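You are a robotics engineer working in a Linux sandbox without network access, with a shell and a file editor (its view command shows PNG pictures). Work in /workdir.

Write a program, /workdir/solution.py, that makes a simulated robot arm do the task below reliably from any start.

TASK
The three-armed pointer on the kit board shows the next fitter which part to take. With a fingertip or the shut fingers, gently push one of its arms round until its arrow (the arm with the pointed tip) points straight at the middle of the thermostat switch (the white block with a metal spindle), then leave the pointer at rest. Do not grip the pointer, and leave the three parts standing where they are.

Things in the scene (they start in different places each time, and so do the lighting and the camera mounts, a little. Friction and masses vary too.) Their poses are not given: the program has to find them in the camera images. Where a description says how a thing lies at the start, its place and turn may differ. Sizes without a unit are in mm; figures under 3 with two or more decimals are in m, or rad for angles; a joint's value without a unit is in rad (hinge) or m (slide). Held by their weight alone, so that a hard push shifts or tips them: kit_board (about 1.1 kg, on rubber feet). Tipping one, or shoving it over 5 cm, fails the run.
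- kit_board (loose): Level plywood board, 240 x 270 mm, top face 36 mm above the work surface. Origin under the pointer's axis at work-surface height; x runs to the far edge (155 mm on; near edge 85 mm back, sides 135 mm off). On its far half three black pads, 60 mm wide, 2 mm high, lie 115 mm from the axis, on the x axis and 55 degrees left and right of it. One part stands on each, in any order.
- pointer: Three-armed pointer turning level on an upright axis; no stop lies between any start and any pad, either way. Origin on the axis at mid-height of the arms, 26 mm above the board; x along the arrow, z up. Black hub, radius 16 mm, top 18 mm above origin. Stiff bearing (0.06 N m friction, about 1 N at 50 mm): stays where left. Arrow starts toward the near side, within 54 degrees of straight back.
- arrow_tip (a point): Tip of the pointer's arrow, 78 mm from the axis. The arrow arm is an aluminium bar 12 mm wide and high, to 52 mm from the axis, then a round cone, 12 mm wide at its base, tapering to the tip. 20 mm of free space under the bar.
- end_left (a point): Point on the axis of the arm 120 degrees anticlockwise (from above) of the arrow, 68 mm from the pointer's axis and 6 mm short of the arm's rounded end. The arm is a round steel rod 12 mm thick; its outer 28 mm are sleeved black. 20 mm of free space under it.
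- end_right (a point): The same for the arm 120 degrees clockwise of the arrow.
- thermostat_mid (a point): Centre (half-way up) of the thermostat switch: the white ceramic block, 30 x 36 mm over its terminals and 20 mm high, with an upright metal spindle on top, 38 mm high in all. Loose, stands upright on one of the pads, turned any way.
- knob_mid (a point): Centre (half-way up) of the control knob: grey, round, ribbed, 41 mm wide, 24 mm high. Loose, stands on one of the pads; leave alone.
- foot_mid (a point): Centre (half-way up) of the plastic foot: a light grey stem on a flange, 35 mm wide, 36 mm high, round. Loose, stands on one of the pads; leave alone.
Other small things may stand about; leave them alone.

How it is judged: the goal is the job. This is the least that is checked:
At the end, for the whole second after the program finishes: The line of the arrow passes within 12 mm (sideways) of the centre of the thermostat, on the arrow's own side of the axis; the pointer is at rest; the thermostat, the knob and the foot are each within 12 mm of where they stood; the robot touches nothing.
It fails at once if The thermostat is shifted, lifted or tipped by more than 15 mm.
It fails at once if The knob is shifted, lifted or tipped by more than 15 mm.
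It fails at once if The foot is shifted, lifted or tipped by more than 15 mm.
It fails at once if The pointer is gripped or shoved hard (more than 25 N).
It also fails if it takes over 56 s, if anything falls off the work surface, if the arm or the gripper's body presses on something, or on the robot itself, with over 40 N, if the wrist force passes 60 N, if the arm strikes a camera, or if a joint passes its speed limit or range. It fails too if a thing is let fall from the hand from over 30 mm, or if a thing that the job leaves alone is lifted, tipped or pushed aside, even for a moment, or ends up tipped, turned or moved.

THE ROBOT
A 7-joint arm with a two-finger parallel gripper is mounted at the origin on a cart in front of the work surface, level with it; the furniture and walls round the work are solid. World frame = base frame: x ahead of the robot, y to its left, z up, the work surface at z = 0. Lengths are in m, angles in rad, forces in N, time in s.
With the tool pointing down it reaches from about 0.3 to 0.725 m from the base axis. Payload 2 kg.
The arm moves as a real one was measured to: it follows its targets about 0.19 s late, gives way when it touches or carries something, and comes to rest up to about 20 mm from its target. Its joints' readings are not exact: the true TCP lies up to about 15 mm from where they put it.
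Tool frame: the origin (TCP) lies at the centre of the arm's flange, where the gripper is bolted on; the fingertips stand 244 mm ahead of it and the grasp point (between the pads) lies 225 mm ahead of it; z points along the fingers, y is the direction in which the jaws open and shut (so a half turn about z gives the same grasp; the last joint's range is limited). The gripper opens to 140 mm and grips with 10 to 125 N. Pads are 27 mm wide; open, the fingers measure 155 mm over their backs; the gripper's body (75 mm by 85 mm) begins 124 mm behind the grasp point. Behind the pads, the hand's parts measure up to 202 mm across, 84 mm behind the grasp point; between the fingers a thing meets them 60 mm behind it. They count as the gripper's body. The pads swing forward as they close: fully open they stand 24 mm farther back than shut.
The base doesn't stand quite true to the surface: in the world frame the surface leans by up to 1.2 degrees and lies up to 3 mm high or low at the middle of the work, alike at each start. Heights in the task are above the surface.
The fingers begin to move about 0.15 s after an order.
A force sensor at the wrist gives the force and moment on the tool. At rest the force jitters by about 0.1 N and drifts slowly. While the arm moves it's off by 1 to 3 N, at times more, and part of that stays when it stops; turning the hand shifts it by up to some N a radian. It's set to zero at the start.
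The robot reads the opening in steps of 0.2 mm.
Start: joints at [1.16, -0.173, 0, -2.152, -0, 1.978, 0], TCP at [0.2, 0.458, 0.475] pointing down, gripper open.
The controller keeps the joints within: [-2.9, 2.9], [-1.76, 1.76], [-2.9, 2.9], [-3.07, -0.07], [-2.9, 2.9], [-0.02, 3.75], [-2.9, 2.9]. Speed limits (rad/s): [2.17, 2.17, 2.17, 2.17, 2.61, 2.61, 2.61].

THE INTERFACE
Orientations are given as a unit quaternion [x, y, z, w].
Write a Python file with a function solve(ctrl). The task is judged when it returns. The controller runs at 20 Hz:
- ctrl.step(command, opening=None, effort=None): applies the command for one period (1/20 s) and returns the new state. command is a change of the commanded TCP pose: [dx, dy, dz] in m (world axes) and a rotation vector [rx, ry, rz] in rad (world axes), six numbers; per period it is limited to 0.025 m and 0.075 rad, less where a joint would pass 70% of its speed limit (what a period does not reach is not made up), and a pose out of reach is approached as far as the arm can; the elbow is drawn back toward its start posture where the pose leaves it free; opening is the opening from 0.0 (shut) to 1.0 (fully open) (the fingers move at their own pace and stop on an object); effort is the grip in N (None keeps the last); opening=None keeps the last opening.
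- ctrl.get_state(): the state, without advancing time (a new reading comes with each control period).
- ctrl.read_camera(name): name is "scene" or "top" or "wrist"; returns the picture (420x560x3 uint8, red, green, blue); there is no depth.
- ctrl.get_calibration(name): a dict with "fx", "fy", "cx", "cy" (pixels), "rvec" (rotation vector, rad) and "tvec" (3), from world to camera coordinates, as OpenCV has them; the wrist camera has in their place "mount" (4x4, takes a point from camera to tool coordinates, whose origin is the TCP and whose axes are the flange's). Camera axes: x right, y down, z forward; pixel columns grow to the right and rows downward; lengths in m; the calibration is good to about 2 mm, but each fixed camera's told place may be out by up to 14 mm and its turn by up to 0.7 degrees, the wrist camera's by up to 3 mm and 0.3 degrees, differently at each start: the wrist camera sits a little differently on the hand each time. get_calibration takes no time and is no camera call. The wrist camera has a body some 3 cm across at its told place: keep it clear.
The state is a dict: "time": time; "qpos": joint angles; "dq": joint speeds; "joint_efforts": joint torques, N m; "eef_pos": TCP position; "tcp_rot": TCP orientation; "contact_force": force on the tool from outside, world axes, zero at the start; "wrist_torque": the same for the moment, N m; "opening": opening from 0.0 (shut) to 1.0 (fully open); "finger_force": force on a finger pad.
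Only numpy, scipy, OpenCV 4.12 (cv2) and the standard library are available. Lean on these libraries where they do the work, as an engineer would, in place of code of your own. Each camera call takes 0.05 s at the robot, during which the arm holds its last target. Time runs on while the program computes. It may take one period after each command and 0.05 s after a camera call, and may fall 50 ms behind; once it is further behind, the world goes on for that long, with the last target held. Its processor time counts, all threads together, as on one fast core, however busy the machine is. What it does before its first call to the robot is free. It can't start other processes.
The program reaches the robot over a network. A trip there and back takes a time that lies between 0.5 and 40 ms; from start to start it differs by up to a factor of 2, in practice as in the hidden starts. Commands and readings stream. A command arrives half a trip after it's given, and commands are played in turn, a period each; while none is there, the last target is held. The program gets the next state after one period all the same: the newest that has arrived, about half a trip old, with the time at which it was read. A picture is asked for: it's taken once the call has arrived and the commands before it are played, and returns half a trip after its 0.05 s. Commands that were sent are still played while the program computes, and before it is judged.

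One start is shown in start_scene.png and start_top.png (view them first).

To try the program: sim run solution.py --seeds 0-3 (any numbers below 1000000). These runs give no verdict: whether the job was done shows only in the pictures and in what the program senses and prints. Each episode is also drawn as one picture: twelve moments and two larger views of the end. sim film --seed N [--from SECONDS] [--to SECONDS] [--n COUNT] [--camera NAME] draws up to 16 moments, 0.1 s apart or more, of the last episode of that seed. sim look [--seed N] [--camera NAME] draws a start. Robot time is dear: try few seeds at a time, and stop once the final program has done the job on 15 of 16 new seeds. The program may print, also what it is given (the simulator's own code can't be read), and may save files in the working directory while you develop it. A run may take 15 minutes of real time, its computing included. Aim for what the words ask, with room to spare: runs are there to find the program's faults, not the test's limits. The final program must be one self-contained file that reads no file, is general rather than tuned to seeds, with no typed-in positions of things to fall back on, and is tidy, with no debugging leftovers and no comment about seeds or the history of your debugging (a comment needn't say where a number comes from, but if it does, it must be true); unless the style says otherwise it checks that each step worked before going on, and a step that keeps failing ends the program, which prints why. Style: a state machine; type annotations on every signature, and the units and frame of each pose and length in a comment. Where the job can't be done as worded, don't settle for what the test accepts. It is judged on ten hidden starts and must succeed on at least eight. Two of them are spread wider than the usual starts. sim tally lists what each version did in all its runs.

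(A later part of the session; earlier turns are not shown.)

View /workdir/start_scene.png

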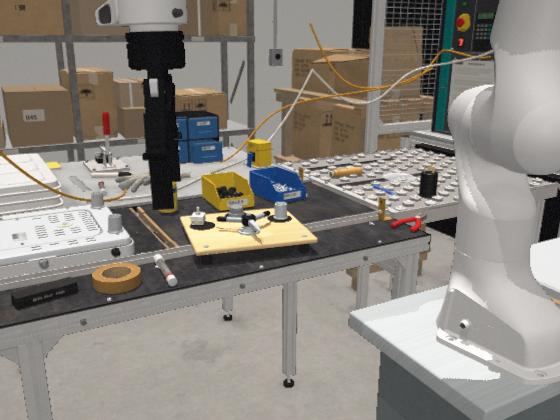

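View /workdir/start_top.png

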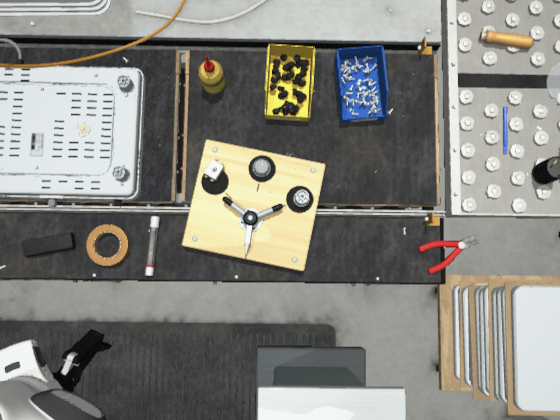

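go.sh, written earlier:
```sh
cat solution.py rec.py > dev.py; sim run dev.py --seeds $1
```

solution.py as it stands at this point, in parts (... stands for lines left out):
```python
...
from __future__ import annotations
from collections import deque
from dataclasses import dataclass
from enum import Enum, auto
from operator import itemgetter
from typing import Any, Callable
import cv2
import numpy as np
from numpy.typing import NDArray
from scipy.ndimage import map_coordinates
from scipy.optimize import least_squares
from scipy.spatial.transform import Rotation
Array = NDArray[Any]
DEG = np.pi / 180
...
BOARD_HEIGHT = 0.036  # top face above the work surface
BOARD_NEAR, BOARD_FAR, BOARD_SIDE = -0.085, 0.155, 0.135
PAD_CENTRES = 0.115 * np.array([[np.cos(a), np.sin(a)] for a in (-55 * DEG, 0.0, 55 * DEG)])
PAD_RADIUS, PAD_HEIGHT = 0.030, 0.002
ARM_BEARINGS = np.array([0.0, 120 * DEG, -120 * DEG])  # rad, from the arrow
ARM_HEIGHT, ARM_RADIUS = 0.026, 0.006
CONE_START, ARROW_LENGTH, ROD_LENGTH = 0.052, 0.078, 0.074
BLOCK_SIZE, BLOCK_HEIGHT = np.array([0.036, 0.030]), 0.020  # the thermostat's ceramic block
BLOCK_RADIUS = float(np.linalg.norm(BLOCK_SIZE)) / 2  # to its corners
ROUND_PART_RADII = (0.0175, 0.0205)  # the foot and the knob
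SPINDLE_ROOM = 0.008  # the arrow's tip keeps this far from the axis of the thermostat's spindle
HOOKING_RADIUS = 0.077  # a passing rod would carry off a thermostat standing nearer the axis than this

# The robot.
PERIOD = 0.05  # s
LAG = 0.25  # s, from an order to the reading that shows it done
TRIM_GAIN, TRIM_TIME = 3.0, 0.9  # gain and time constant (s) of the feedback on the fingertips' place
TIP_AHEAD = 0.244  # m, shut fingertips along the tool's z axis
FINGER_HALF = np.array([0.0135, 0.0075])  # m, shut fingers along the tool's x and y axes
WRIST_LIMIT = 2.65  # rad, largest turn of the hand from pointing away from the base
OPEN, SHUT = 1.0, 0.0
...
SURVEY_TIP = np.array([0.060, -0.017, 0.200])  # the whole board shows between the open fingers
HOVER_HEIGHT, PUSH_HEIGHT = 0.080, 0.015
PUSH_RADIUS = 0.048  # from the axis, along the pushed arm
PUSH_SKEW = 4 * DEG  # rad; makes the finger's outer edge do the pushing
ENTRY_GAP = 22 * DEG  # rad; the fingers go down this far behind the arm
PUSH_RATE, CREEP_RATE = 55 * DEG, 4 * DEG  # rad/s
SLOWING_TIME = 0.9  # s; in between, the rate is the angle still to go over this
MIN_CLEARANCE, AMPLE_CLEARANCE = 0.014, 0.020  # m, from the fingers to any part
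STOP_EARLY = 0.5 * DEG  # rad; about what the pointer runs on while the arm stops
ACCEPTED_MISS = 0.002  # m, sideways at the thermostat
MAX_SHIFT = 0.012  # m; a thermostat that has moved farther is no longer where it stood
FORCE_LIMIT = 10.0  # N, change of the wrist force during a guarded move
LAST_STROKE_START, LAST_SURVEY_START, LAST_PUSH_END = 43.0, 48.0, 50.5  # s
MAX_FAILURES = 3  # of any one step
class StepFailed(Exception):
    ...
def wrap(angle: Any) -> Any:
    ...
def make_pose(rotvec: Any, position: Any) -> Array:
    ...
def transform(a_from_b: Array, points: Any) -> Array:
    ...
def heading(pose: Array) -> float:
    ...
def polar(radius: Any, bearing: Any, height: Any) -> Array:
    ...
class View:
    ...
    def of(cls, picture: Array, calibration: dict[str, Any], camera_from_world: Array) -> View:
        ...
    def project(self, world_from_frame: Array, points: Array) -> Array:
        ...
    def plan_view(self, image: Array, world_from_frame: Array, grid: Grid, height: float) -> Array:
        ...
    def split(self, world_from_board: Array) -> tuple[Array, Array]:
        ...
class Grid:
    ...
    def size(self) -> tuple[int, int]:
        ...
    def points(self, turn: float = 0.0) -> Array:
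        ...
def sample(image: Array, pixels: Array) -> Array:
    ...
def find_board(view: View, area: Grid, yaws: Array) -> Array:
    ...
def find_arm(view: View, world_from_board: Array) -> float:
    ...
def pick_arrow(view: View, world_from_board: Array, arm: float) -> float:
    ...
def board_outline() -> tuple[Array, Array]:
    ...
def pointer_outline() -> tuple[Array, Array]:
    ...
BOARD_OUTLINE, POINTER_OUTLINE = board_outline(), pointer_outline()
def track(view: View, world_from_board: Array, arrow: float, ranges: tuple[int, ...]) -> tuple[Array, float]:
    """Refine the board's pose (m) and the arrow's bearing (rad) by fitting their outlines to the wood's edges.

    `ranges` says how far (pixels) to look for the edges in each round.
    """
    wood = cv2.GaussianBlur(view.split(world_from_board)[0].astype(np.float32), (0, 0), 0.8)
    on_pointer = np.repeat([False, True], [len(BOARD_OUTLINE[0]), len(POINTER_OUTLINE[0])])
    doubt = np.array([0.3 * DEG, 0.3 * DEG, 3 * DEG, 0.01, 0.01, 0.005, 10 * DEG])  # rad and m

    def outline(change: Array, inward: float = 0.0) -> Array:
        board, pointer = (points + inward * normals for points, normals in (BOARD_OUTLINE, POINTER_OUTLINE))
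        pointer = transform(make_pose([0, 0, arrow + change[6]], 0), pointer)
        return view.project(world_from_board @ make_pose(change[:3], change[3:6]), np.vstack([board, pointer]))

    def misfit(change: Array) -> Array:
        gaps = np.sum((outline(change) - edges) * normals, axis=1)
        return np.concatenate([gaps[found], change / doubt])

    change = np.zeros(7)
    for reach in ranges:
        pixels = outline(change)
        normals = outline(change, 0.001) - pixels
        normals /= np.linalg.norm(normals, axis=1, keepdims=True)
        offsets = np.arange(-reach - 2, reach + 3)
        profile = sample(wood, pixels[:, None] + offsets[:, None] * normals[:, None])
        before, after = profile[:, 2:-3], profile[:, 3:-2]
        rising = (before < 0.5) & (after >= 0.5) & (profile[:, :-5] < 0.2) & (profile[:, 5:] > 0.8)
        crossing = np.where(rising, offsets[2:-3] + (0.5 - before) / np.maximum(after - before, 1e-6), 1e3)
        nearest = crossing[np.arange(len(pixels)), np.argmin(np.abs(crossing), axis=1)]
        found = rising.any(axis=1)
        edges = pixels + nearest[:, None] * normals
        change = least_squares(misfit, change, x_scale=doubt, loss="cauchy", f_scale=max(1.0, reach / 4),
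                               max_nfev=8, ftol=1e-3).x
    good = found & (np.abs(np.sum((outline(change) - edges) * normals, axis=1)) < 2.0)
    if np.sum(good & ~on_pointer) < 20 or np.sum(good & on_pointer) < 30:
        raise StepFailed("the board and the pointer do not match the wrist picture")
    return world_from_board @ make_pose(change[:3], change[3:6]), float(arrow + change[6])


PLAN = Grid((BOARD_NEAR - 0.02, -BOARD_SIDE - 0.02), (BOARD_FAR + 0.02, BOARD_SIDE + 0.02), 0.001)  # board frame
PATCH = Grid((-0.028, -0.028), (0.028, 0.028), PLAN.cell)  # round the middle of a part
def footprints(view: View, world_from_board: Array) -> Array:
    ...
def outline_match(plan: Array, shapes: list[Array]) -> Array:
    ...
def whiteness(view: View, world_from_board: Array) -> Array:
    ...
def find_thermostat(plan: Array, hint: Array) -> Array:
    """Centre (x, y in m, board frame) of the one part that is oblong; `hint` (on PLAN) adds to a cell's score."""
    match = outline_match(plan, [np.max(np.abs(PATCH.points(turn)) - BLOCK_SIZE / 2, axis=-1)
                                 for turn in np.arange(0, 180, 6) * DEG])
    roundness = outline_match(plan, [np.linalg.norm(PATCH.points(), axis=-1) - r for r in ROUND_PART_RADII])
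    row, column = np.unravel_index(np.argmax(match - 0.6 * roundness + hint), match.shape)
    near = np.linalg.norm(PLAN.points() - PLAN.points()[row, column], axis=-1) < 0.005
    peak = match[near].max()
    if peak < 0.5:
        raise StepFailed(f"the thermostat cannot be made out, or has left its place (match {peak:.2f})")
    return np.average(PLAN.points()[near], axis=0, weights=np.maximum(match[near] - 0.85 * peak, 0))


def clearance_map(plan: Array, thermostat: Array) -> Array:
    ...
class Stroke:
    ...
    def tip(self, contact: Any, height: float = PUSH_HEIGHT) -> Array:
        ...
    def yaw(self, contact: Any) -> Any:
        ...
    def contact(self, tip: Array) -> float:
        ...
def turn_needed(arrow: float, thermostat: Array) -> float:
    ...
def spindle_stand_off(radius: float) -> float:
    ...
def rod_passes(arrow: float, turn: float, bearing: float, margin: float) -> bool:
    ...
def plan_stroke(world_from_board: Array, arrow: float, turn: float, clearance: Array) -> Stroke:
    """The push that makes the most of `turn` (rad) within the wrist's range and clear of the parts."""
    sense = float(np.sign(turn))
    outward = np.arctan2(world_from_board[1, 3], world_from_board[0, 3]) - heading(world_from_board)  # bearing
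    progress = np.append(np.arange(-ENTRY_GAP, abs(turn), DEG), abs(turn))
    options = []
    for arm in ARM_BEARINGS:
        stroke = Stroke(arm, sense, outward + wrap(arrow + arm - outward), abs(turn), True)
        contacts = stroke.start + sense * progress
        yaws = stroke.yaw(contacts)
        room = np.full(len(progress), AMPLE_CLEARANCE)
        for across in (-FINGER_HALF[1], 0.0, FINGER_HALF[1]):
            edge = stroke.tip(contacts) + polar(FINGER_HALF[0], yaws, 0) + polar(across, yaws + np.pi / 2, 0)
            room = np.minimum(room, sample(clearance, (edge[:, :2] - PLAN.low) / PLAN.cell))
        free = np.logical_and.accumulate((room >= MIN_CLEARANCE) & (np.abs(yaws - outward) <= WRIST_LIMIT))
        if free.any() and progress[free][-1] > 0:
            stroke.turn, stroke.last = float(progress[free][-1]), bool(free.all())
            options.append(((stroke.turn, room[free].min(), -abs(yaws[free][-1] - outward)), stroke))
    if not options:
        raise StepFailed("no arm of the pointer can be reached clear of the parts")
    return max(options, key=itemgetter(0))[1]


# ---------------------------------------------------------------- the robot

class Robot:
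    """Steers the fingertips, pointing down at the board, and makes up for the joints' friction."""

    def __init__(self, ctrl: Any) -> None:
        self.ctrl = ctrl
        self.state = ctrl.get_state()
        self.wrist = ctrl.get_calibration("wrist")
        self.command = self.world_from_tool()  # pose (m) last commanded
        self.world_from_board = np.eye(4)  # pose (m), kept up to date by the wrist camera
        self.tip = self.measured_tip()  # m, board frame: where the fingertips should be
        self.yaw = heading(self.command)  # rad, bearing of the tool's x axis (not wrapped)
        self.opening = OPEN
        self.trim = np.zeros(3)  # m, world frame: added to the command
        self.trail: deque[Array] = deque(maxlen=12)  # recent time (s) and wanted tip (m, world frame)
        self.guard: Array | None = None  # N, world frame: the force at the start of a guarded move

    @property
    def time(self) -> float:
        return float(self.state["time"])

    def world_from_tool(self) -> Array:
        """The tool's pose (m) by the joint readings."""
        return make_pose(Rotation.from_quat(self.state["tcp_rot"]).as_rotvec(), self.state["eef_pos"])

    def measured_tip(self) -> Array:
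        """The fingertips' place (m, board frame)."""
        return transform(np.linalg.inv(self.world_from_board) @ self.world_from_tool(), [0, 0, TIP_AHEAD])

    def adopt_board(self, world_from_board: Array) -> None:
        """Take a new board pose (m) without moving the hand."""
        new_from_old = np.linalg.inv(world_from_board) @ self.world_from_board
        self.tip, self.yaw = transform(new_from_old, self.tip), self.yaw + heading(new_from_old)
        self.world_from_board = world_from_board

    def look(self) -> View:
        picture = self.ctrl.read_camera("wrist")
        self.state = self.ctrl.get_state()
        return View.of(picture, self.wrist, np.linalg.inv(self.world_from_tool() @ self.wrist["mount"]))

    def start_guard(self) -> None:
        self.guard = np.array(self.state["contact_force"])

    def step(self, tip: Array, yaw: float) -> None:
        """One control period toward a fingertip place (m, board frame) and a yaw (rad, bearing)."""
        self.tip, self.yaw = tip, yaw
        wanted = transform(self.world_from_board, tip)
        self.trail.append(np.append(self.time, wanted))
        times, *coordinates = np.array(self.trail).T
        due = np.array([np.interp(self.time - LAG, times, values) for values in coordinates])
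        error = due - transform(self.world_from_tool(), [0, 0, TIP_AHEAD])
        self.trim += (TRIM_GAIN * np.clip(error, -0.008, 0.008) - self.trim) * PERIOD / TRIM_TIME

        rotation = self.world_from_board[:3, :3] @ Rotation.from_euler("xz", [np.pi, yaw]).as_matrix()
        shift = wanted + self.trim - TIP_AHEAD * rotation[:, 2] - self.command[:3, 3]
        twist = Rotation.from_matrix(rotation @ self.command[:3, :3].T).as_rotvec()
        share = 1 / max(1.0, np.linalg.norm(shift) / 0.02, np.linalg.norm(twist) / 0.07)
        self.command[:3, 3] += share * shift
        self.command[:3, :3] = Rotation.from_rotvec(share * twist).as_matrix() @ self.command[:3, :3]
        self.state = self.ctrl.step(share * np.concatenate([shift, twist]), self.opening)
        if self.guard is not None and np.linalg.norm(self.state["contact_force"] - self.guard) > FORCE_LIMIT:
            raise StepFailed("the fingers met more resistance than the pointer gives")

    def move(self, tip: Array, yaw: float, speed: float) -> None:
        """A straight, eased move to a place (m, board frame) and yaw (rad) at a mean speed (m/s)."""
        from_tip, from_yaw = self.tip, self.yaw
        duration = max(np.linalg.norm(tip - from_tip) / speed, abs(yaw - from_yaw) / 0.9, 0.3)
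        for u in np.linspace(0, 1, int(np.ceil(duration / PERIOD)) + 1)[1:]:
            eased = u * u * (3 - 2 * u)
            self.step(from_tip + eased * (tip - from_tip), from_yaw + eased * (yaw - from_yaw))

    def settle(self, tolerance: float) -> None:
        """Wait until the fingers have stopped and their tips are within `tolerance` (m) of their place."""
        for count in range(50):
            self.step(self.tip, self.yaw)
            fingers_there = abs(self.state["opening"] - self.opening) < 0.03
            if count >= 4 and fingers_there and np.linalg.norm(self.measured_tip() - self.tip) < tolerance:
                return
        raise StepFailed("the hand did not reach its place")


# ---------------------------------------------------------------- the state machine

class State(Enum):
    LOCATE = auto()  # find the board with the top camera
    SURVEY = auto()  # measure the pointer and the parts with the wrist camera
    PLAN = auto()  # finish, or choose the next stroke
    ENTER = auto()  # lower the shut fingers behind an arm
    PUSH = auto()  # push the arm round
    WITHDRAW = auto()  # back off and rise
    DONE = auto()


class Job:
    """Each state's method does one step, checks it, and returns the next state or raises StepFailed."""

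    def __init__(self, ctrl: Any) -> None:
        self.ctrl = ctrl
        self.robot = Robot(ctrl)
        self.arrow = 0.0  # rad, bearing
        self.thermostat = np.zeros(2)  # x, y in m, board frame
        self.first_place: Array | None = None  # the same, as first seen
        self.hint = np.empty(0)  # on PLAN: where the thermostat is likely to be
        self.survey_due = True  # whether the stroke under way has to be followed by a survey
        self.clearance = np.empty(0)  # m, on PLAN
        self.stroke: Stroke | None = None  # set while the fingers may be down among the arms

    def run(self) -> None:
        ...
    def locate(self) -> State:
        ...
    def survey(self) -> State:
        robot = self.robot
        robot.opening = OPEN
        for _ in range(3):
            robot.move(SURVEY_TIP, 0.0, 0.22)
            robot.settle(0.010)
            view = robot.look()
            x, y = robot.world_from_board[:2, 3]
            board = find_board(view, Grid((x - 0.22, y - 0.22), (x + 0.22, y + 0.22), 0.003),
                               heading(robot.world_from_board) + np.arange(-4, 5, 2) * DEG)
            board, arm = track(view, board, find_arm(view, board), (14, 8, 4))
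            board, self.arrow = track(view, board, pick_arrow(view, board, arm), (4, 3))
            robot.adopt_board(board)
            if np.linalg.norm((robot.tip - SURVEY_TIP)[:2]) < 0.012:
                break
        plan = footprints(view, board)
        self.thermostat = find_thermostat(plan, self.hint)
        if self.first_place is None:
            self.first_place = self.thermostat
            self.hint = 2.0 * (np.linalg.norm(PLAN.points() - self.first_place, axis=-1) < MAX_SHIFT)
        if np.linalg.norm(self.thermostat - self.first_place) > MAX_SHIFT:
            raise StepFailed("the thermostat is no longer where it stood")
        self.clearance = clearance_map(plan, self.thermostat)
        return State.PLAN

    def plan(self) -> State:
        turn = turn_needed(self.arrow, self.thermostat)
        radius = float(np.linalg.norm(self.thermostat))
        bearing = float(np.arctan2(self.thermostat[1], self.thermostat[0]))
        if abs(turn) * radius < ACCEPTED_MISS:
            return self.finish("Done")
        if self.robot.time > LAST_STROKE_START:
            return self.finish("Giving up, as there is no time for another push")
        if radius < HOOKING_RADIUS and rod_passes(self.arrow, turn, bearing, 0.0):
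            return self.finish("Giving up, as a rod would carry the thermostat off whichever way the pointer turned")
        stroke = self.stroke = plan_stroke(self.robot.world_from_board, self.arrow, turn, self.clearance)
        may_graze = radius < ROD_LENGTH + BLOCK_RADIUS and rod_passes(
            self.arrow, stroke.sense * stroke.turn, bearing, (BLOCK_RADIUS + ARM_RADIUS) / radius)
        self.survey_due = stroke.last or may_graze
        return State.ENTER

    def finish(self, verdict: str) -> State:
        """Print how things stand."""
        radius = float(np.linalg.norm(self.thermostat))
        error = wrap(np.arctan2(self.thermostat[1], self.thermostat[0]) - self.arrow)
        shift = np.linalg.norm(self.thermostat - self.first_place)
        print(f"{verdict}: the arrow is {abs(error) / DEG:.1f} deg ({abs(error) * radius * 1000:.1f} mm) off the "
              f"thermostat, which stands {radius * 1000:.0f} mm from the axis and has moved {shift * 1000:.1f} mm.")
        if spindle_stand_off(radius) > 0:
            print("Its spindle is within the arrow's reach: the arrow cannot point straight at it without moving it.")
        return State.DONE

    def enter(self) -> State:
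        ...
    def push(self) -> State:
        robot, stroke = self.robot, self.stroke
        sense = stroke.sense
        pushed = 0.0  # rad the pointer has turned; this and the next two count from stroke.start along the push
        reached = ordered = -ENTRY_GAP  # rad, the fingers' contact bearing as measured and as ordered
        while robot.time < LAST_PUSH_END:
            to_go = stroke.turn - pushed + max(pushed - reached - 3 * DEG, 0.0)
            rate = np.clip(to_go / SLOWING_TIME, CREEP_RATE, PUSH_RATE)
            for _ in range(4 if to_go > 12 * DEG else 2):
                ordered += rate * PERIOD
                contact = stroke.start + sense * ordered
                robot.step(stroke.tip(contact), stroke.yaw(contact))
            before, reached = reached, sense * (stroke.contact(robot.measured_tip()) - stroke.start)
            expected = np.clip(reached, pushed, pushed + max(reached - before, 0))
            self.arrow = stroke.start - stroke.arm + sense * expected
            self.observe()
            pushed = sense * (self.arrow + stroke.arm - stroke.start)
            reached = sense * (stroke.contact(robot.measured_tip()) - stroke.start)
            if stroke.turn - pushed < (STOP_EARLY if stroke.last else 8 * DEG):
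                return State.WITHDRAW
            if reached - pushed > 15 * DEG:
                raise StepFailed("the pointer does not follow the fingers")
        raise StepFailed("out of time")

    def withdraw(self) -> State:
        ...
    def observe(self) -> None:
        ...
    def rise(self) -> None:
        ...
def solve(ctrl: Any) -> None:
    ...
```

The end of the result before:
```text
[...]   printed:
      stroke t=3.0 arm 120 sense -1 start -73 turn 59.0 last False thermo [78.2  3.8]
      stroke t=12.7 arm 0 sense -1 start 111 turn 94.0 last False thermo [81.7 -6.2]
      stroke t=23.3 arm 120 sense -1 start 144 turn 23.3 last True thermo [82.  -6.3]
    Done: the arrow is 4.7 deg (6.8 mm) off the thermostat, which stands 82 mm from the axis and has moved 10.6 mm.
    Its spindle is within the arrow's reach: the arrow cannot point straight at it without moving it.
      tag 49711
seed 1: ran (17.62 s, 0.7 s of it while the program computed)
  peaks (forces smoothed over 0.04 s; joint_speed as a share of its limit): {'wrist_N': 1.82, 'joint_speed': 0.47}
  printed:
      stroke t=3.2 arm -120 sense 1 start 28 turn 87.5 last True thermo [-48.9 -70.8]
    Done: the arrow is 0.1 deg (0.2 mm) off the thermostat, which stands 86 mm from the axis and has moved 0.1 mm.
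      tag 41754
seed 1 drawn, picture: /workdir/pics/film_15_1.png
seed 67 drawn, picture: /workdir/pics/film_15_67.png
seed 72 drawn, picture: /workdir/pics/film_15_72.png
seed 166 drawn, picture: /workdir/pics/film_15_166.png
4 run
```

```bash
cd /workdir; python3 - <<'E'
exec(open('ed.py').read())
rep("HOOKING_RADIUS = 0.077","HOOKING_RADIUS = 0.078")
rep('''            return self.finish("Done")
''','''            exact = spindle_stand_off(radius) == 0 and np.linalg.norm(self.thermostat - self.first_place) < 0.002
            return self.finish("Done" if exact else "Done only as nearly as this layout allows")
''')
rep('''deg ({abs(error) * radius * 1000:.1f} mm) off the "
              f"thermostat, which''','''deg off the thermostat, "
              f"which''')
rep('''    peak = match[near].max()
''','''    peak = match[near].max()
''')
rep('''    """Each state's method''','''    """Each state's method''')
rep('''        while robot.time < LAST_PUSH_END:
''','''        while robot.time < LAST_PUSH_END:
            # Slow down as the goal nears; any gap still open between fingers and arm is crossed briskly.
''')
rep('''        for _ in range(3):
            robot.move(SURVEY_TIP''','''        for _ in range(3):  # again if the board turns out to lie off the middle of the picture
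            robot.move(SURVEY_TIP''')
rep('''        rotation = self.world_from_board[:3, :3] @''','''        # The change of the flange's pose (m and rad, world frame), kept within one period's limits.
        rotation = self.world_from_board[:3, :3] @''')
rep('''    doubt = np.array([0.3 * DEG, 0.3 * DEG, 3 * DEG, 0.01, 0.01, 0.005, 10 * DEG])  # rad and m
''','''    # A change is a turn (rad) and a shift (m) in the board frame, then a turn of the arrow (rad); its likely size:
    doubt = np.array([0.3 * DEG, 0.3 * DEG, 3 * DEG, 0.01, 0.01, 0.005, 10 * DEG])
''')
rep("self.survey_due = True  # whether the stroke under way has to be followed by a survey","self.survey_due = True  # whether the stroke under way is the last, or a rod may graze the thermostat")
rep('''    def look(self) -> View:
''','''    def look(self) -> View:
        """A picture from the wrist camera."""
''')
rep('''    def start_guard(self) -> None:
''','''    def start_guard(self) -> None:
        """From now on, fail any step in which the wrist force has changed by more than FORCE_LIMIT."""
''')
save()
E
cat solution.py; awk 'length>120' solution.py
```

```bash
cd /workdir; sim run solution.py --seeds 1000-1003
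```

```text
"""Turn the kit board's pointer until its arrow points at the thermostat.

The top camera finds the board; the wrist camera then measures the board, the
pointer and the parts. The shut fingers push one arm round in one or more
strokes, with the wrist camera watching the pointer's angle all the way.

Lengths are in m, angles in rad, forces in N, times in s. Frames:
  world  the robot's base frame, as the joint readings give it
  board  origin on the pointer's axis in the board's top face, x to the far edge, z up
  tool   origin at the flange, z along the fingers
A pose `a_from_b` is a 4x4 matrix that takes points from frame b to frame a.
A bearing is an angle about the board's z axis, anticlockwise from its x axis.
"""
from __future__ import annotations

from collections import deque
from dataclasses import dataclass
from enum import Enum, auto
from operator import itemgetter
from typing import Any, Callable

import cv2
import numpy as np
from numpy.typing import NDArray
from scipy.ndimage import map_coordinates
from scipy.optimize import least_squares
from scipy.spatial.transform import Rotation

Array = NDArray[Any]
DEG = np.pi / 180

# The kit (m, board frame unless noted).
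BOARD_HEIGHT = 0.036  # top face above the work surface
BOARD_NEAR, BOARD_FAR, BOARD_SIDE = -0.085, 0.155, 0.135
PAD_CENTRES = 0.115 * np.array([[np.cos(a), np.sin(a)] for a in (-55 * DEG, 0.0, 55 * DEG)])
PAD_RADIUS, PAD_HEIGHT = 0.030, 0.002
ARM_BEARINGS = np.array([0.0, 120 * DEG, -120 * DEG])  # rad, from the arrow
ARM_HEIGHT, ARM_RADIUS = 0.026, 0.006
CONE_START, ARROW_LENGTH, ROD_LENGTH = 0.052, 0.078, 0.074
BLOCK_SIZE, BLOCK_HEIGHT = np.array([0.036, 0.030]), 0.020  # the thermostat's ceramic block
BLOCK_RADIUS = float(np.linalg.norm(BLOCK_SIZE)) / 2  # to its corners
ROUND_PART_RADII = (0.0175, 0.0205)  # the foot and the knob
SPINDLE_ROOM = 0.008  # the arrow's tip keeps this far from the axis of the thermostat's spindle
HOOKING_RADIUS = 0.078  # a passing rod would carry off a thermostat standing nearer the axis than this

# The robot.
PERIOD = 0.05  # s
LAG = 0.25  # s, from an order to the reading that shows it done
TRIM_GAIN, TRIM_TIME = 3.0, 0.9  # gain and time constant (s) of the feedback on the fingertips' place
TIP_AHEAD = 0.244  # m, shut fingertips along the tool's z axis
FINGER_HALF = np.array([0.0135, 0.0075])  # m, shut fingers along the tool's x and y axes
WRIST_LIMIT = 2.65  # rad, largest turn of the hand from pointing away from the base
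OPEN, SHUT = 1.0, 0.0

# The job (fingertip places in m, board frame).
SURVEY_TIP = np.array([0.060, -0.017, 0.200])  # the whole board shows between the open fingers
HOVER_HEIGHT, PUSH_HEIGHT = 0.080, 0.015
PUSH_RADIUS = 0.048  # from the axis, along the pushed arm
PUSH_SKEW = 4 * DEG  # rad; makes the finger's outer edge do the pushing
ENTRY_GAP = 22 * DEG  # rad; the fingers go down this far behind the arm
PUSH_RATE, CREEP_RATE = 55 * DEG, 4 * DEG  # rad/s
SLOWING_TIME = 0.9  # s; in between, the rate is the angle still to go over this
MIN_CLEARANCE, AMPLE_CLEARANCE = 0.014, 0.020  # m, from the fingers to any part
STOP_EARLY = 0.5 * DEG  # rad; about what the pointer runs on while the arm stops
ACCEPTED_MISS = 0.002  # m, sideways at the thermostat
MAX_SHIFT = 0.012  # m; a thermostat that has moved farther is no longer where it stood
FORCE_LIMIT = 10.0  # N, change of the wrist force during a guarded move
LAST_STROKE_START, LAST_SURVEY_START, LAST_PUSH_END = 43.0, 48.0, 50.5  # s
MAX_FAILURES = 3  # of any one step


class StepFailed(Exception):
    """A step did not work; the message says why."""


# ---------------------------------------------------------------- geometry

def wrap(angle: Any) -> Any:
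    """The same angle (rad) within -pi..pi."""
    return (angle + np.pi) % (2 * np.pi) - np.pi


def make_pose(rotvec: Any, position: Any) -> Array:
    """A 4x4 pose from a rotation vector (rad) and a position (m), both in the parent frame."""
    pose = np.eye(4)
    pose[:3, :3] = cv2.Rodrigues(np.array(rotvec, float))[0]
    pose[:3, 3] = position
    return pose


def transform(a_from_b: Array, points: Any) -> Array:
    """Points (m) of frame b, in frame a."""
    return np.asarray(points) @ a_from_b[:3, :3].T + a_from_b[:3, 3]


def heading(pose: Array) -> float:
    """Angle (rad) of a pose's x axis about its parent frame's z axis."""
    return float(np.arctan2(pose[1, 0], pose[0, 0]))


def polar(radius: Any, bearing: Any, height: Any) -> Array:
    """Points (m, board frame) from their radius (m), bearing (rad) and height (m)."""
    return np.stack(np.broadcast_arrays(radius * np.cos(bearing), radius * np.sin(bearing), height), -1)


# ---------------------------------------------------------------- vision

@dataclass
class View:
    """One picture and the camera that took it."""
    grey: Array  # brightness, 0..255
    yellow: Array  # log of red and green over blue: high on wood, lit or shaded
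    intrinsics: Array  # 3x3, pixels
    camera_from_world: Array  # pose, m

    @classmethod
    def of(cls, picture: Array, calibration: dict[str, Any], camera_from_world: Array) -> View:
        rgb = picture.astype(np.float32)
        red_green = (rgb[..., 0] + rgb[..., 1]) / 2
        intrinsics = np.array([[calibration["fx"], 0, calibration["cx"]],
                               [0, calibration["fy"], calibration["cy"]], [0, 0, 1]])
        return cls((2 * red_green + rgb[..., 2]) / 3, np.log((red_green + 12) / (rgb[..., 2] + 12)),
                   intrinsics, camera_from_world)

    def project(self, world_from_frame: Array, points: Array) -> Array:
        """Pixels (column, row) of points (m) given in some frame."""
        rays = transform(self.camera_from_world @ world_from_frame, points) @ self.intrinsics.T
        return rays[..., :2] / rays[..., 2:]

    def plan_view(self, image: Array, world_from_frame: Array, grid: Grid, height: float) -> Array:
        """An image of this view, resampled on the plane z = height (m) of some frame."""
        pose = self.camera_from_world @ world_from_frame
        corner = transform(pose, [grid.low[0], grid.low[1], height])
        homography = self.intrinsics @ np.column_stack([pose[:3, :2] * grid.cell, corner])
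        return cv2.warpPerspective(image.astype(np.float32), homography, grid.size,
                                   flags=cv2.WARP_INVERSE_MAP | cv2.INTER_LINEAR)

    def split(self, world_from_board: Array) -> tuple[Array, Array]:
        """Masks of the wood and of the pale things that are not wood, scaled to the board's own colour."""
        spots = Grid((BOARD_NEAR, -BOARD_SIDE), (BOARD_FAR, BOARD_SIDE), 0.008)
        grey = self.plan_view(self.grey, world_from_board, spots, 0.0)
        yellow = self.plan_view(self.yellow, world_from_board, spots, 0.0)
        lit_wood = np.percentile(grey, 90)
        pad_rims = polar(0.9 * PAD_RADIUS, np.arange(24)[:, None] * 15 * DEG, PAD_HEIGHT)
        pad_rims = pad_rims + np.pad(PAD_CENTRES, ((0, 0), (0, 1)))
        pad = np.median(np.nan_to_num(sample(self.grey, self.project(world_from_board, pad_rims))))
        wood = (self.grey > 0.24 * lit_wood) & (self.yellow > np.median(yellow[grey >= 0.4 * lit_wood]) - 0.12)
        return wood, ~wood & (self.grey > max(0.33 * lit_wood, 1.3 * pad))


@dataclass
class Grid:
    """A raster over a level plane: columns run along x and rows along y."""
    low: tuple[float, float]  # x, y of the first cell, m
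    high: tuple[float, float]  # x, y of the last cell, m
    cell: float  # m

    @property
    def size(self) -> tuple[int, int]:
        columns, rows = np.round(np.subtract(self.high, self.low) / self.cell).astype(int) + 1
        return int(columns), int(rows)

    def points(self, turn: float = 0.0) -> Array:
        """x, y (m) of every cell, in axes turned by `turn` (rad) from the grid's."""
        cells = np.stack(np.meshgrid(*map(np.arange, self.size)), -1)
        return (cells * self.cell + self.low) @ make_pose([0, 0, turn], 0)[:2, :2]


def sample(image: Array, pixels: Array) -> Array:
    """Values of an image at pixels (column, row); NaN outside it."""
    return map_coordinates(image, [pixels[..., 1], pixels[..., 0]], output=float, order=1, cval=np.nan)


def find_board(view: View, area: Grid, yaws: Array) -> Array:
    """Rough world_from_board (m), searching an area (world frame) at the given yaws (rad, world)."""
    woodness = np.clip(view.yellow, 0, 0.35) * np.clip(view.grey / 120, 0, 1)
    plan = view.plan_view(woodness, np.eye(4), area, BOARD_HEIGHT)
    half = int(0.22 / area.cell)
    plan = cv2.copyMakeBorder(plan, half, half, half, half, cv2.BORDER_CONSTANT, value=0)
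    patch = Grid((-half * area.cell,) * 2, (half * area.cell,) * 2, area.cell)
    best_score, best_pose = 0.0, np.eye(4)
    for yaw in yaws:
        xy = patch.points(yaw)
        wood = (xy[..., 0] > BOARD_NEAR) & (xy[..., 0] < BOARD_FAR) & (np.abs(xy[..., 1]) < BOARD_SIDE)
        for centre in (*PAD_CENTRES, 0.0):
            wood &= np.linalg.norm(xy - centre, axis=-1) > PAD_RADIUS
        _, score, _, cell = cv2.minMaxLoc(cv2.matchTemplate(plan, wood.astype(np.float32), cv2.TM_CCOEFF_NORMED))
        if score > best_score:
            best_score = score
            best_pose = make_pose([0, 0, yaw], [*(np.array(cell) * area.cell + area.low), BOARD_HEIGHT])
    if best_score < 0.55:
        raise StepFailed(f"no kit board in the picture (match {best_score:.2f})")
    return best_pose


def find_arm(view: View, world_from_board: Array) -> float:
    """Rough bearing (rad) of any one of the pointer's three arms."""
    hidden = cv2.GaussianBlur((~view.split(world_from_board)[0]).astype(np.float32), (0, 0), 3)
    bearings = np.arange(120) * DEG + ARM_BEARINGS[:, None]
    spokes = polar(np.linspace(0.030, 0.060, 12), bearings[..., None], ARM_HEIGHT)
    cover = np.nan_to_num(sample(hidden, view.project(world_from_board, spokes))).mean(axis=(0, 2))
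    return float(bearings[0, np.argmax(cover)])


def pick_arrow(view: View, world_from_board: Array, arm: float) -> float:
    """Bearing (rad) of the arrow, given that of any arm: it is the one with no black sleeve."""
    arms = arm + ARM_BEARINGS
    across = arms[:, None, None] + np.linspace(-3.5, 3.5, 7) * DEG
    ends = view.project(world_from_board, polar(np.linspace(0.050, 0.058, 5)[:, None], across, ARM_HEIGHT))
    shade = np.percentile(np.nan_to_num(sample(view.grey, ends)), 30, axis=(1, 2))
    if shade.max() < 1.3 * np.median(shade):
        raise StepFailed("the pointer's arrow cannot be told from its other arms")
    return float(wrap(arms[np.argmax(shade)]))


def board_outline() -> tuple[Array, Array]:
    """Points (m, board frame) on the board's and the pads' rims, and unit vectors from them into the wood."""
    corners = np.array([[BOARD_NEAR, -BOARD_SIDE, 0], [BOARD_FAR, -BOARD_SIDE, 0],
                        [BOARD_FAR, BOARD_SIDE, 0], [BOARD_NEAR, BOARD_SIDE, 0]])
    points, normals = [], []
    for side in range(4):
        points.append(np.linspace(corners[side], corners[(side + 1) % 4], 30)[2:-2])
        normals.append(polar(np.ones(26), (side + 1) * np.pi / 2, 0))
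    ring = polar(1.0, np.arange(24) * 15 * DEG, 0)
    for centre in PAD_CENTRES:
        points.append(PAD_RADIUS * ring + [*centre, PAD_HEIGHT])
        normals.append(ring)
    return np.vstack(points), np.vstack(normals)


def pointer_outline() -> tuple[Array, Array]:
    """The same for the flanks of the three arms, with the arrow at bearing zero."""
    along = np.linspace(0.030, 0.066, 15)
    cone = np.interp(along, [CONE_START, ARROW_LENGTH], [ARM_RADIUS, 0])
    points, normals = [], []
    for bearing, half_width in zip(ARM_BEARINGS, (cone, ARM_RADIUS, ARM_RADIUS)):
        for flank in (-np.pi / 2, np.pi / 2):
            points.append(polar(along, bearing, ARM_HEIGHT) + polar(half_width, bearing + flank, 0))
            normals.append(polar(np.ones_like(along), bearing + flank, 0))
    return np.vstack(points), np.vstack(normals)


BOARD_OUTLINE, POINTER_OUTLINE = board_outline(), pointer_outline()


def track(view: View, world_from_board: Array, arrow: float, ranges: tuple[int, ...]) -> tuple[Array, float]:
    """Refine the board's pose (m) and the arrow's bearing (rad) by fitting their outlines to the wood's edges.

    `ranges` says how far (pixels) to look for the edges in each round.
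    """
    wood = cv2.GaussianBlur(view.split(world_from_board)[0].astype(np.float32), (0, 0), 0.8)
    on_pointer = np.repeat([False, True], [len(BOARD_OUTLINE[0]), len(POINTER_OUTLINE[0])])
    # A change is a turn (rad) and a shift (m) in the board frame, then a turn of the arrow (rad); its likely size:
    doubt = np.array([0.3 * DEG, 0.3 * DEG, 3 * DEG, 0.01, 0.01, 0.005, 10 * DEG])

    def outline(change: Array, inward: float = 0.0) -> Array:
        board, pointer = (points + inward * normals for points, normals in (BOARD_OUTLINE, POINTER_OUTLINE))
        pointer = transform(make_pose([0, 0, arrow + change[6]], 0), pointer)
        return view.project(world_from_board @ make_pose(change[:3], change[3:6]), np.vstack([board, pointer]))

    def misfit(change: Array) -> Array:
        gaps = np.sum((outline(change) - edges) * normals, axis=1)
        return np.concatenate([gaps[found], change / doubt])

    change = np.zeros(7)
    for reach in ranges:
        pixels = outline(change)
        normals = outline(change, 0.001) - pixels
        normals /= np.linalg.norm(normals, axis=1, keepdims=True)
        offsets = np.arange(-reach - 2, reach + 3)
        profile = sample(wood, pixels[:, None] + offsets[:, None] * normals[:, None])
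        before, after = profile[:, 2:-3], profile[:, 3:-2]
        rising = (before < 0.5) & (after >= 0.5) & (profile[:, :-5] < 0.2) & (profile[:, 5:] > 0.8)
        crossing = np.where(rising, offsets[2:-3] + (0.5 - before) / np.maximum(after - before, 1e-6), 1e3)
        nearest = crossing[np.arange(len(pixels)), np.argmin(np.abs(crossing), axis=1)]
        found = rising.any(axis=1)
        edges = pixels + nearest[:, None] * normals
        change = least_squares(misfit, change, x_scale=doubt, loss="cauchy", f_scale=max(1.0, reach / 4),
                               max_nfev=8, ftol=1e-3).x
    good = found & (np.abs(np.sum((outline(change) - edges) * normals, axis=1)) < 2.0)
    if np.sum(good & ~on_pointer) < 20 or np.sum(good & on_pointer) < 30:
        raise StepFailed("the board and the pointer do not match the wrist picture")
    return world_from_board @ make_pose(change[:3], change[3:6]), float(arrow + change[6])


PLAN = Grid((BOARD_NEAR - 0.02, -BOARD_SIDE - 0.02), (BOARD_FAR + 0.02, BOARD_SIDE + 0.02), 0.001)  # board frame
PATCH = Grid((-0.028, -0.028), (0.028, 0.028), PLAN.cell)  # round the middle of a part


def footprints(view: View, world_from_board: Array) -> Array:
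    """Plan (on PLAN) of the pale things on the board: what covers a cell both low down and at block height."""
    pale = view.split(world_from_board)[1]
    low, high = (view.plan_view(pale, world_from_board, PLAN, z) for z in (PAD_HEIGHT, BLOCK_HEIGHT))
< truncated lines 294-393 >
...1, 3], world_from_board[0, 3]) - heading(world_from_board)  # bearing
    progress = np.append(np.arange(-ENTRY_GAP, abs(turn), DEG), abs(turn))
    options = []
    for arm in ARM_BEARINGS:
        stroke = Stroke(arm, sense, outward + wrap(arrow + arm - outward), abs(turn), True)
        contacts = stroke.start + sense * progress
        yaws = stroke.yaw(contacts)
        room = np.full(len(progress), AMPLE_CLEARANCE)
        for across in (-FINGER_HALF[1], 0.0, FINGER_HALF[1]):
            edge = stroke.tip(contacts) + polar(FINGER_HALF[0], yaws, 0) + polar(across, yaws + np.pi / 2, 0)
            room = np.minimum(room, sample(clearance, (edge[:, :2] - PLAN.low) / PLAN.cell))
        free = np.logical_and.accumulate((room >= MIN_CLEARANCE) & (np.abs(yaws - outward) <= WRIST_LIMIT))
        if free.any() and progress[free][-1] > 0:
            stroke.turn, stroke.last = float(progress[free][-1]), bool(free.all())
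            options.append(((stroke.turn, room[free].min(), -abs(yaws[free][-1] - outward)), stroke))
    if not options:
        raise StepFailed("no arm of the pointer can be reached clear of the parts")
    return max(options, key=itemgetter(0))[1]


# ---------------------------------------------------------------- the robot

class Robot:
    """Steers the fingertips, pointing down at the board, and makes up for the joints' friction."""

    def __init__(self, ctrl: Any) -> None:
        self.ctrl = ctrl
        self.state = ctrl.get_state()
        self.wrist = ctrl.get_calibration("wrist")
        self.command = self.world_from_tool()  # pose (m) last commanded
        self.world_from_board = np.eye(4)  # pose (m), kept up to date by the wrist camera
        self.tip = self.measured_tip()  # m, board frame: where the fingertips should be
        self.yaw = heading(self.command)  # rad, bearing of the tool's x axis (not wrapped)
        self.opening = OPEN
        self.trim = np.zeros(3)  # m, world frame: added to the command
        self.trail: deque[Array] = deque(maxlen=12)  # recent time (s) and wanted tip (m, world frame)
        self.guard: Array | None = None  # N, world frame: the force at the start of a guarded move

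    @property
    def time(self) -> float:
        return float(self.state["time"])

    def world_from_tool(self) -> Array:
        """The tool's pose (m) by the joint readings."""
        return make_pose(Rotation.from_quat(self.state["tcp_rot"]).as_rotvec(), self.state["eef_pos"])

    def measured_tip(self) -> Array:
        """The fingertips' place (m, board frame)."""
        return transform(np.linalg.inv(self.world_from_board) @ self.world_from_tool(), [0, 0, TIP_AHEAD])

    def adopt_board(self, world_from_board: Array) -> None:
        """Take a new board pose (m) without moving the hand."""
        new_from_old = np.linalg.inv(world_from_board) @ self.world_from_board
        self.tip, self.yaw = transform(new_from_old, self.tip), self.yaw + heading(new_from_old)
        self.world_from_board = world_from_board

    def look(self) -> View:
        """A picture from the wrist camera."""
        picture = self.ctrl.read_camera("wrist")
        self.state = self.ctrl.get_state()
        return View.of(picture, self.wrist, np.linalg.inv(self.world_from_tool() @ self.wrist["mount"]))

    def start_guard(self) -> None:
        """From now on, fail any step in which the wrist force has changed by more than FORCE_LIMIT."""
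        self.guard = np.array(self.state["contact_force"])

    def step(self, tip: Array, yaw: float) -> None:
        """One control period toward a fingertip place (m, board frame) and a yaw (rad, bearing)."""
        self.tip, self.yaw = tip, yaw
        wanted = transform(self.world_from_board, tip)
        self.trail.append(np.append(self.time, wanted))
        times, *coordinates = np.array(self.trail).T
        due = np.array([np.interp(self.time - LAG, times, values) for values in coordinates])
        error = due - transform(self.world_from_tool(), [0, 0, TIP_AHEAD])
        self.trim += (TRIM_GAIN * np.clip(error, -0.008, 0.008) - self.trim) * PERIOD / TRIM_TIME

        # The change of the flange's pose (m and rad, world frame), kept within one period's limits.
        rotation = self.world_from_board[:3, :3] @ Rotation.from_euler("xz", [np.pi, yaw]).as_matrix()
        shift = wanted + self.trim - TIP_AHEAD * rotation[:, 2] - self.command[:3, 3]
        twist = Rotation.from_matrix(rotation @ self.command[:3, :3].T).as_rotvec()
        share = 1 / max(1.0, np.linalg.norm(shift) / 0.02, np.linalg.norm(twist) / 0.07)
        self.command[:3, 3] += share * shift
        self.command[:3, :3] = Rotation.from_rotvec(share * twist).as_matrix() @ self.command[:3, :3]
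        self.state = self.ctrl.step(share * np.concatenate([shift, twist]), self.opening)
        if self.guard is not None and np.linalg.norm(self.state["contact_force"] - self.guard) > FORCE_LIMIT:
            raise StepFailed("the fingers met more resistance than the pointer gives")

    def move(self, tip: Array, yaw: float, speed: float) -> None:
        """A straight, eased move to a place (m, board frame) and yaw (rad) at a mean speed (m/s)."""
        from_tip, from_yaw = self.tip, self.yaw
        duration = max(np.linalg.norm(tip - from_tip) / speed, abs(yaw - from_yaw) / 0.9, 0.3)
        for u in np.linspace(0, 1, int(np.ceil(duration / PERIOD)) + 1)[1:]:
            eased = u * u * (3 - 2 * u)
            self.step(from_tip + eased * (tip - from_tip), from_yaw + eased * (yaw - from_yaw))

    def settle(self, tolerance: float) -> None:
        """Wait until the fingers have stopped and their tips are within `tolerance` (m) of their place."""
        for count in range(50):
            self.step(self.tip, self.yaw)
            fingers_there = abs(self.state["opening"] - self.opening) < 0.03
            if count >= 4 and fingers_there and np.linalg.norm(self.measured_tip() - self.tip) < tolerance:
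                return
        raise StepFailed("the hand did not reach its place")


# ---------------------------------------------------------------- the state machine

class State(Enum):
    LOCATE = auto()  # find the board with the top camera
    SURVEY = auto()  # measure the pointer and the parts with the wrist camera
    PLAN = auto()  # finish, or choose the next stroke
    ENTER = auto()  # lower the shut fingers behind an arm
    PUSH = auto()  # push the arm round
    WITHDRAW = auto()  # back off and rise
    DONE = auto()


class Job:
    """Each state's method does one step, checks it, and returns the next state or raises StepFailed."""

    def __init__(self, ctrl: Any) -> None:
        self.ctrl = ctrl
        self.robot = Robot(ctrl)
        self.arrow = 0.0  # rad, bearing
        self.thermostat = np.zeros(2)  # x, y in m, board frame
        self.first_place: Array | None = None  # the same, as first seen
        self.hint = np.empty(0)  # on PLAN: where the thermostat is likely to be
        self.survey_due = True  # whether the stroke under way is the last, or a rod may graze the thermostat
        self.clearance = np.empty(0)  # m, on PLAN
        self.stroke: Stroke | None = None  # set while the fingers may be down among the arms

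    def run(self) -> None:
        steps: dict[State, Callable[[], State]] = {
            State.LOCATE: self.locate, State.SURVEY: self.survey, State.PLAN: self.plan,
            State.ENTER: self.enter, State.PUSH: self.push, State.WITHDRAW: self.withdraw}
        failures = dict.fromkeys(steps, 0)
        state = State.LOCATE
        while state is not State.DONE:
            try:
                state = steps[state]()
            except StepFailed as why:
                print(f"{self.robot.time:.1f} s: {state.name} failed: {why}")
                failures[state] += 1
                self.rise()
                if failures[state] >= MAX_FAILURES or self.robot.time > LAST_SURVEY_START:
                    print(f"Giving up: {why}")
                    return
                state = State.LOCATE if state is State.LOCATE else State.SURVEY

    def locate(self) -> State:
        camera = self.ctrl.get_calibration("top")
        view = View.of(self.ctrl.read_camera("top"), camera, make_pose(camera["rvec"], camera["tvec"]))
        board = find_board(view, Grid((0.25, -0.5), (0.9, 0.5), 0.004), np.arange(-60, 61, 4) * DEG)
        self.hint = 0.5 * whiteness(view, board)
        self.robot.adopt_board(board)
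        return State.SURVEY

    def survey(self) -> State:
        robot = self.robot
        robot.opening = OPEN
        for _ in range(3):  # again if the board turns out to lie off the middle of the picture
            robot.move(SURVEY_TIP, 0.0, 0.22)
            robot.settle(0.010)
            view = robot.look()
            x, y = robot.world_from_board[:2, 3]
            board = find_board(view, Grid((x - 0.22, y - 0.22), (x + 0.22, y + 0.22), 0.003),
                               heading(robot.world_from_board) + np.arange(-4, 5, 2) * DEG)
            board, arm = track(view, board, find_arm(view, board), (14, 8, 4))
            board, self.arrow = track(view, board, pick_arrow(view, board, arm), (4, 3))
            robot.adopt_board(board)
            if np.linalg.norm((robot.tip - SURVEY_TIP)[:2]) < 0.012:
                break
        plan = footprints(view, board)
        self.thermostat = find_thermostat(plan, self.hint)
        if self.first_place is None:
            self.first_place = self.thermostat
            self.hint = 2.0 * (np.linalg.norm(PLAN.points() - self.first_place, axis=-1) < MAX_SHIFT)
        if np.linalg.norm(self.thermostat - self.first_place) > MAX_SHIFT:
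            raise StepFailed("the thermostat is no longer where it stood")
        self.clearance = clearance_map(plan, self.thermostat)
        return State.PLAN

    def plan(self) -> State:
        turn = turn_needed(self.arrow, self.thermostat)
        radius = float(np.linalg.norm(self.thermostat))
        bearing = float(np.arctan2(self.thermostat[1], self.thermostat[0]))
        if abs(turn) * radius < ACCEPTED_MISS:
            exact = spindle_stand_off(radius) == 0 and np.linalg.norm(self.thermostat - self.first_place) < 0.002
            return self.finish("Done" if exact else "Done only as nearly as this layout allows")
        if self.robot.time > LAST_STROKE_START:
            return self.finish("Giving up, as there is no time for another push")
        if radius < HOOKING_RADIUS and rod_passes(self.arrow, turn, bearing, 0.0):
            return self.finish("Giving up, as a rod would carry the thermostat off whichever way the pointer turned")
        stroke = self.stroke = plan_stroke(self.robot.world_from_board, self.arrow, turn, self.clearance)
        may_graze = radius < ROD_LENGTH + BLOCK_RADIUS and rod_passes(
            self.arrow, stroke.sense * stroke.turn, bearing, (BLOCK_RADIUS + ARM_RADIUS) / radius)
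        self.survey_due = stroke.last or may_graze
        return State.ENTER

    def finish(self, verdict: str) -> State:
        """Print how things stand."""
        radius = float(np.linalg.norm(self.thermostat))
        error = wrap(np.arctan2(self.thermostat[1], self.thermostat[0]) - self.arrow)
        shift = np.linalg.norm(self.thermostat - self.first_place)
        print(f"{verdict}: the arrow is {abs(error) / DEG:.1f} deg off the thermostat, "
              f"which stands {radius * 1000:.0f} mm from the axis and has moved {shift * 1000:.1f} mm.")
        if spindle_stand_off(radius) > 0:
            print("Its spindle is within the arrow's reach: the arrow cannot point straight at it without moving it.")
        return State.DONE

    def enter(self) -> State:
        robot, stroke = self.robot, self.stroke
        entry = stroke.start - stroke.sense * ENTRY_GAP
        robot.opening = SHUT
        robot.move(stroke.tip(entry, HOVER_HEIGHT), stroke.yaw(entry), 0.15)
        robot.settle(0.006)
        self.observe()
        robot.start_guard()
        robot.move(stroke.tip(entry), stroke.yaw(entry), 0.06)
        robot.settle(0.006)
        return State.PUSH

    def push(self) -> State:
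        robot, stroke = self.robot, self.stroke
        sense = stroke.sense
        pushed = 0.0  # rad the pointer has turned; this and the next two count from stroke.start along the push
        reached = ordered = -ENTRY_GAP  # rad, the fingers' contact bearing as measured and as ordered
        while robot.time < LAST_PUSH_END:
            # Slow down as the goal nears; any gap still open between fingers and arm is crossed briskly.
            to_go = stroke.turn - pushed + max(pushed - reached - 3 * DEG, 0.0)
            rate = np.clip(to_go / SLOWING_TIME, CREEP_RATE, PUSH_RATE)
            for _ in range(4 if to_go > 12 * DEG else 2):
                ordered += rate * PERIOD
                contact = stroke.start + sense * ordered
                robot.step(stroke.tip(contact), stroke.yaw(contact))
            before, reached = reached, sense * (stroke.contact(robot.measured_tip()) - stroke.start)
            expected = np.clip(reached, pushed, pushed + max(reached - before, 0))
            self.arrow = stroke.start - stroke.arm + sense * expected
            self.observe()
            pushed = sense * (self.arrow + stroke.arm - stroke.start)
            reached = sense * (stroke.contact(robot.measured_tip()) - stroke.start)
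            if stroke.turn - pushed < (STOP_EARLY if stroke.last else 8 * DEG):
                return State.WITHDRAW
            if reached - pushed > 15 * DEG:
                raise StepFailed("the pointer does not follow the fingers")
        raise StepFailed("out of time")

    def withdraw(self) -> State:
        self.rise()
        self.robot.settle(0.015)
        if self.survey_due and self.robot.time < LAST_SURVEY_START:
            return State.SURVEY
        self.observe()
        return State.PLAN

    def observe(self) -> None:
        """Update the board's pose and the arrow's bearing from a wrist picture."""
        robot = self.robot
        robot.world_from_board, self.arrow = track(robot.look(), robot.world_from_board, self.arrow, (16, 6, 3))

    def rise(self) -> None:
        """If the fingers are down, back them off the arm and lift them clear of everything on the board."""
        robot, stroke = self.robot, self.stroke
        robot.guard, self.stroke = None, None
        if stroke is None or robot.tip[2] >= HOVER_HEIGHT:
            return
        tip = robot.measured_tip()
        reached = stroke.sense * (stroke.contact(tip) - stroke.start)
        contact = stroke.start + stroke.sense * max(reached - 12 * DEG, -ENTRY_GAP)
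        for _ in range(7):
            robot.step(stroke.tip(contact, max(tip[2], PUSH_HEIGHT)), stroke.yaw(contact))
        robot.move(stroke.tip(contact, HOVER_HEIGHT), stroke.yaw(contact), 0.08)


def solve(ctrl: Any) -> None:
    Job(ctrl).run()
```

```text
seed 1000: ran (17.97 s, 0.55 s of it while the program computed)
  peaks (forces smoothed over 0.04 s; joint_speed as a share of its limit): {'wrist_N': 2.34, 'joint_speed': 0.49}
  printed:
    Done: the arrow is 0.3 deg off the thermostat, which stands 87 mm from the axis and has moved 0.2 mm.
seed 1001: ran (26.62 s, 0.81 s of it while the program computed)
  peaks (forces smoothed over 0.04 s; joint_speed as a share of its limit): {'wrist_N': 2.22, 'joint_speed': 0.5}
  printed:
    Done only as nearly as this layout allows: the arrow is 4.6 deg off the thermostat, which stands 82 mm from the axis and has moved 6.1 mm.
    Its spindle is within the arrow's reach: the arrow cannot point straight at it without moving it.
seed 1002: ran (19.46 s, 0.56 s of it while the program computed)
  peaks (forces smoothed over 0.04 s; joint_speed as a share of its limit): {'wrist_N': 2.25, 'joint_speed': 0.48}
  printed:
    Done: the arrow is 0.2 deg off the thermostat, which stands 129 mm from the axis and has moved 0.1 mm.
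seed 1003: ran (38.23 s, 0.62 s of it while the program computed)
  peaks (forces smoothed over 0.04 s; joint_speed as a share of its limit): {'wrist_N': 2.73, 'joint_speed': 0.49}
  printed:
    35.7 s: SURVEY failed: the pointer's arrow cannot be told from its other arms
    36.3 s: SURVEY failed: the pointer's arrow cannot be told from its other arms
    36.9 s: SURVEY failed: the pointer's arrow cannot be told from its other arms
    Giving up: the pointer's arrow cannot be told from its other arms
seed 1000 drawn, picture: /workdir/pics/film_19_1000.png
seed 1001 drawn, picture: /workdir/pics/film_19_1001.png
seed 1002 drawn, picture: /workdir/pics/film_19_1002.png
seed 1003 drawn, picture: /workdir/pics/film_19_1003.png
4 run
```

View /workdir/pics/film_19_1003.png

```bash
cd /workdir; sh go.sh 1003
```

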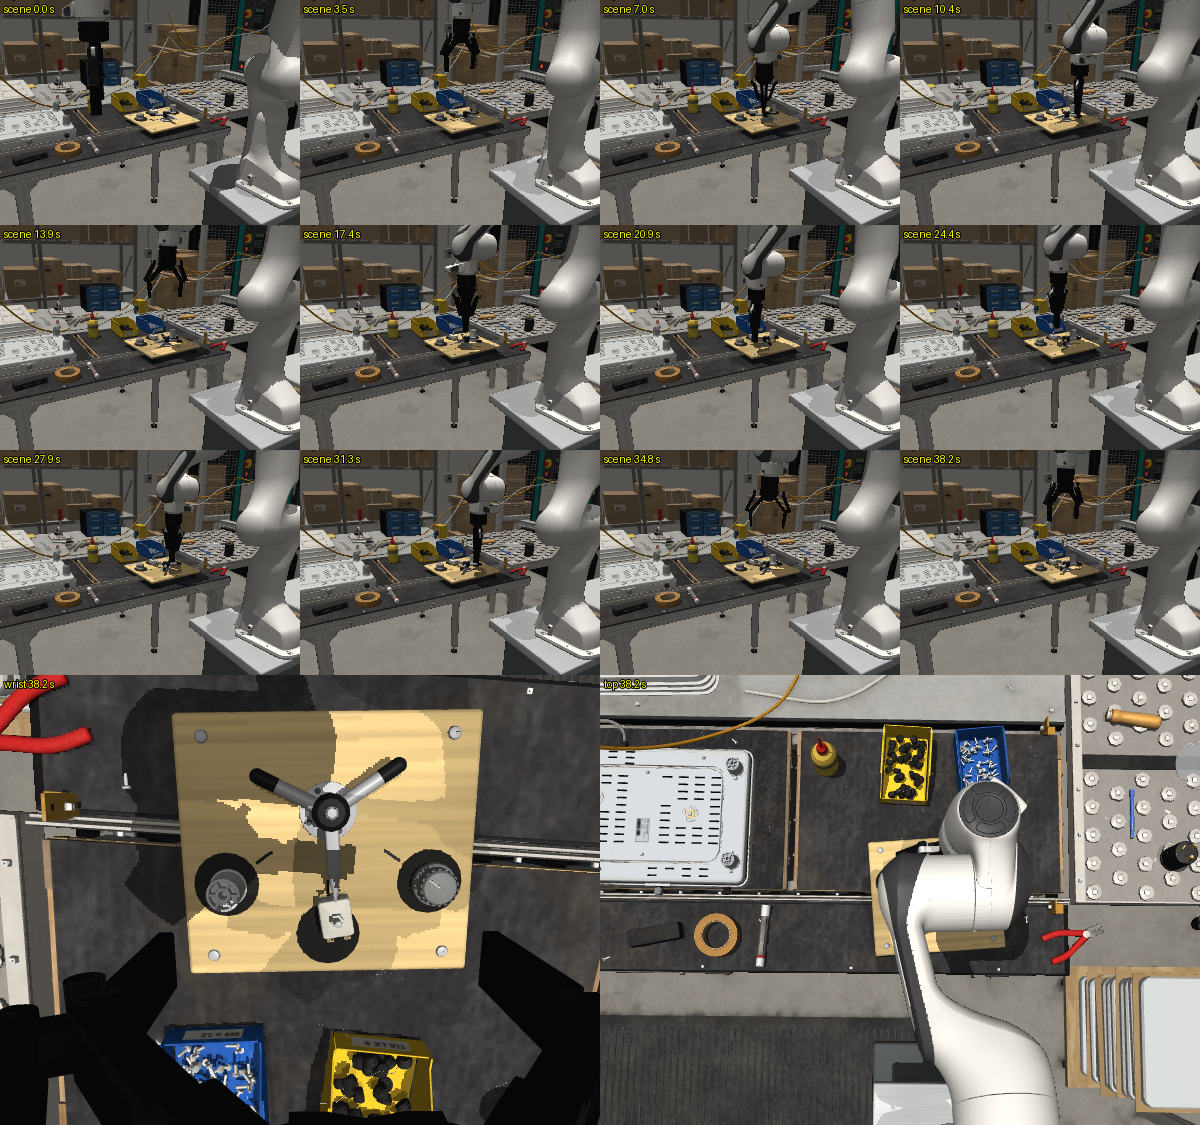

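```text
seed 1003: ran (38.19 s, 0.68 s of it while the program computed)
  peaks (forces smoothed over 0.04 s; joint_speed as a share of its limit): {'wrist_N': 2.72, 'joint_speed': 0.49}
  printed:
      stroke t=3.7 arm 120 sense -1 start -57 turn 91.0 last False thermo [96.1  5.9]
      stroke t=14.5 arm 0 sense -1 start 99 turn 90.0 last False thermo [96.2  5.9]
      stroke t=24.1 arm -120 sense -1 start -105 turn 11.1 last True thermo [96.2  5.9]
    35.6 s: SURVEY failed: the pointer's arrow cannot be told from its other arms
    36.2 s: SURVEY failed: the pointer's arrow cannot be told from its other arms
    36.8 s: SURVEY failed: the pointer's arrow cannot be told from its other arms
    Giving up: the pointer's arrow cannot be told from its other arms
      tag 18855
seed 1003 drawn, picture: /workdir/pics/film_20_1003.png
1 run
```

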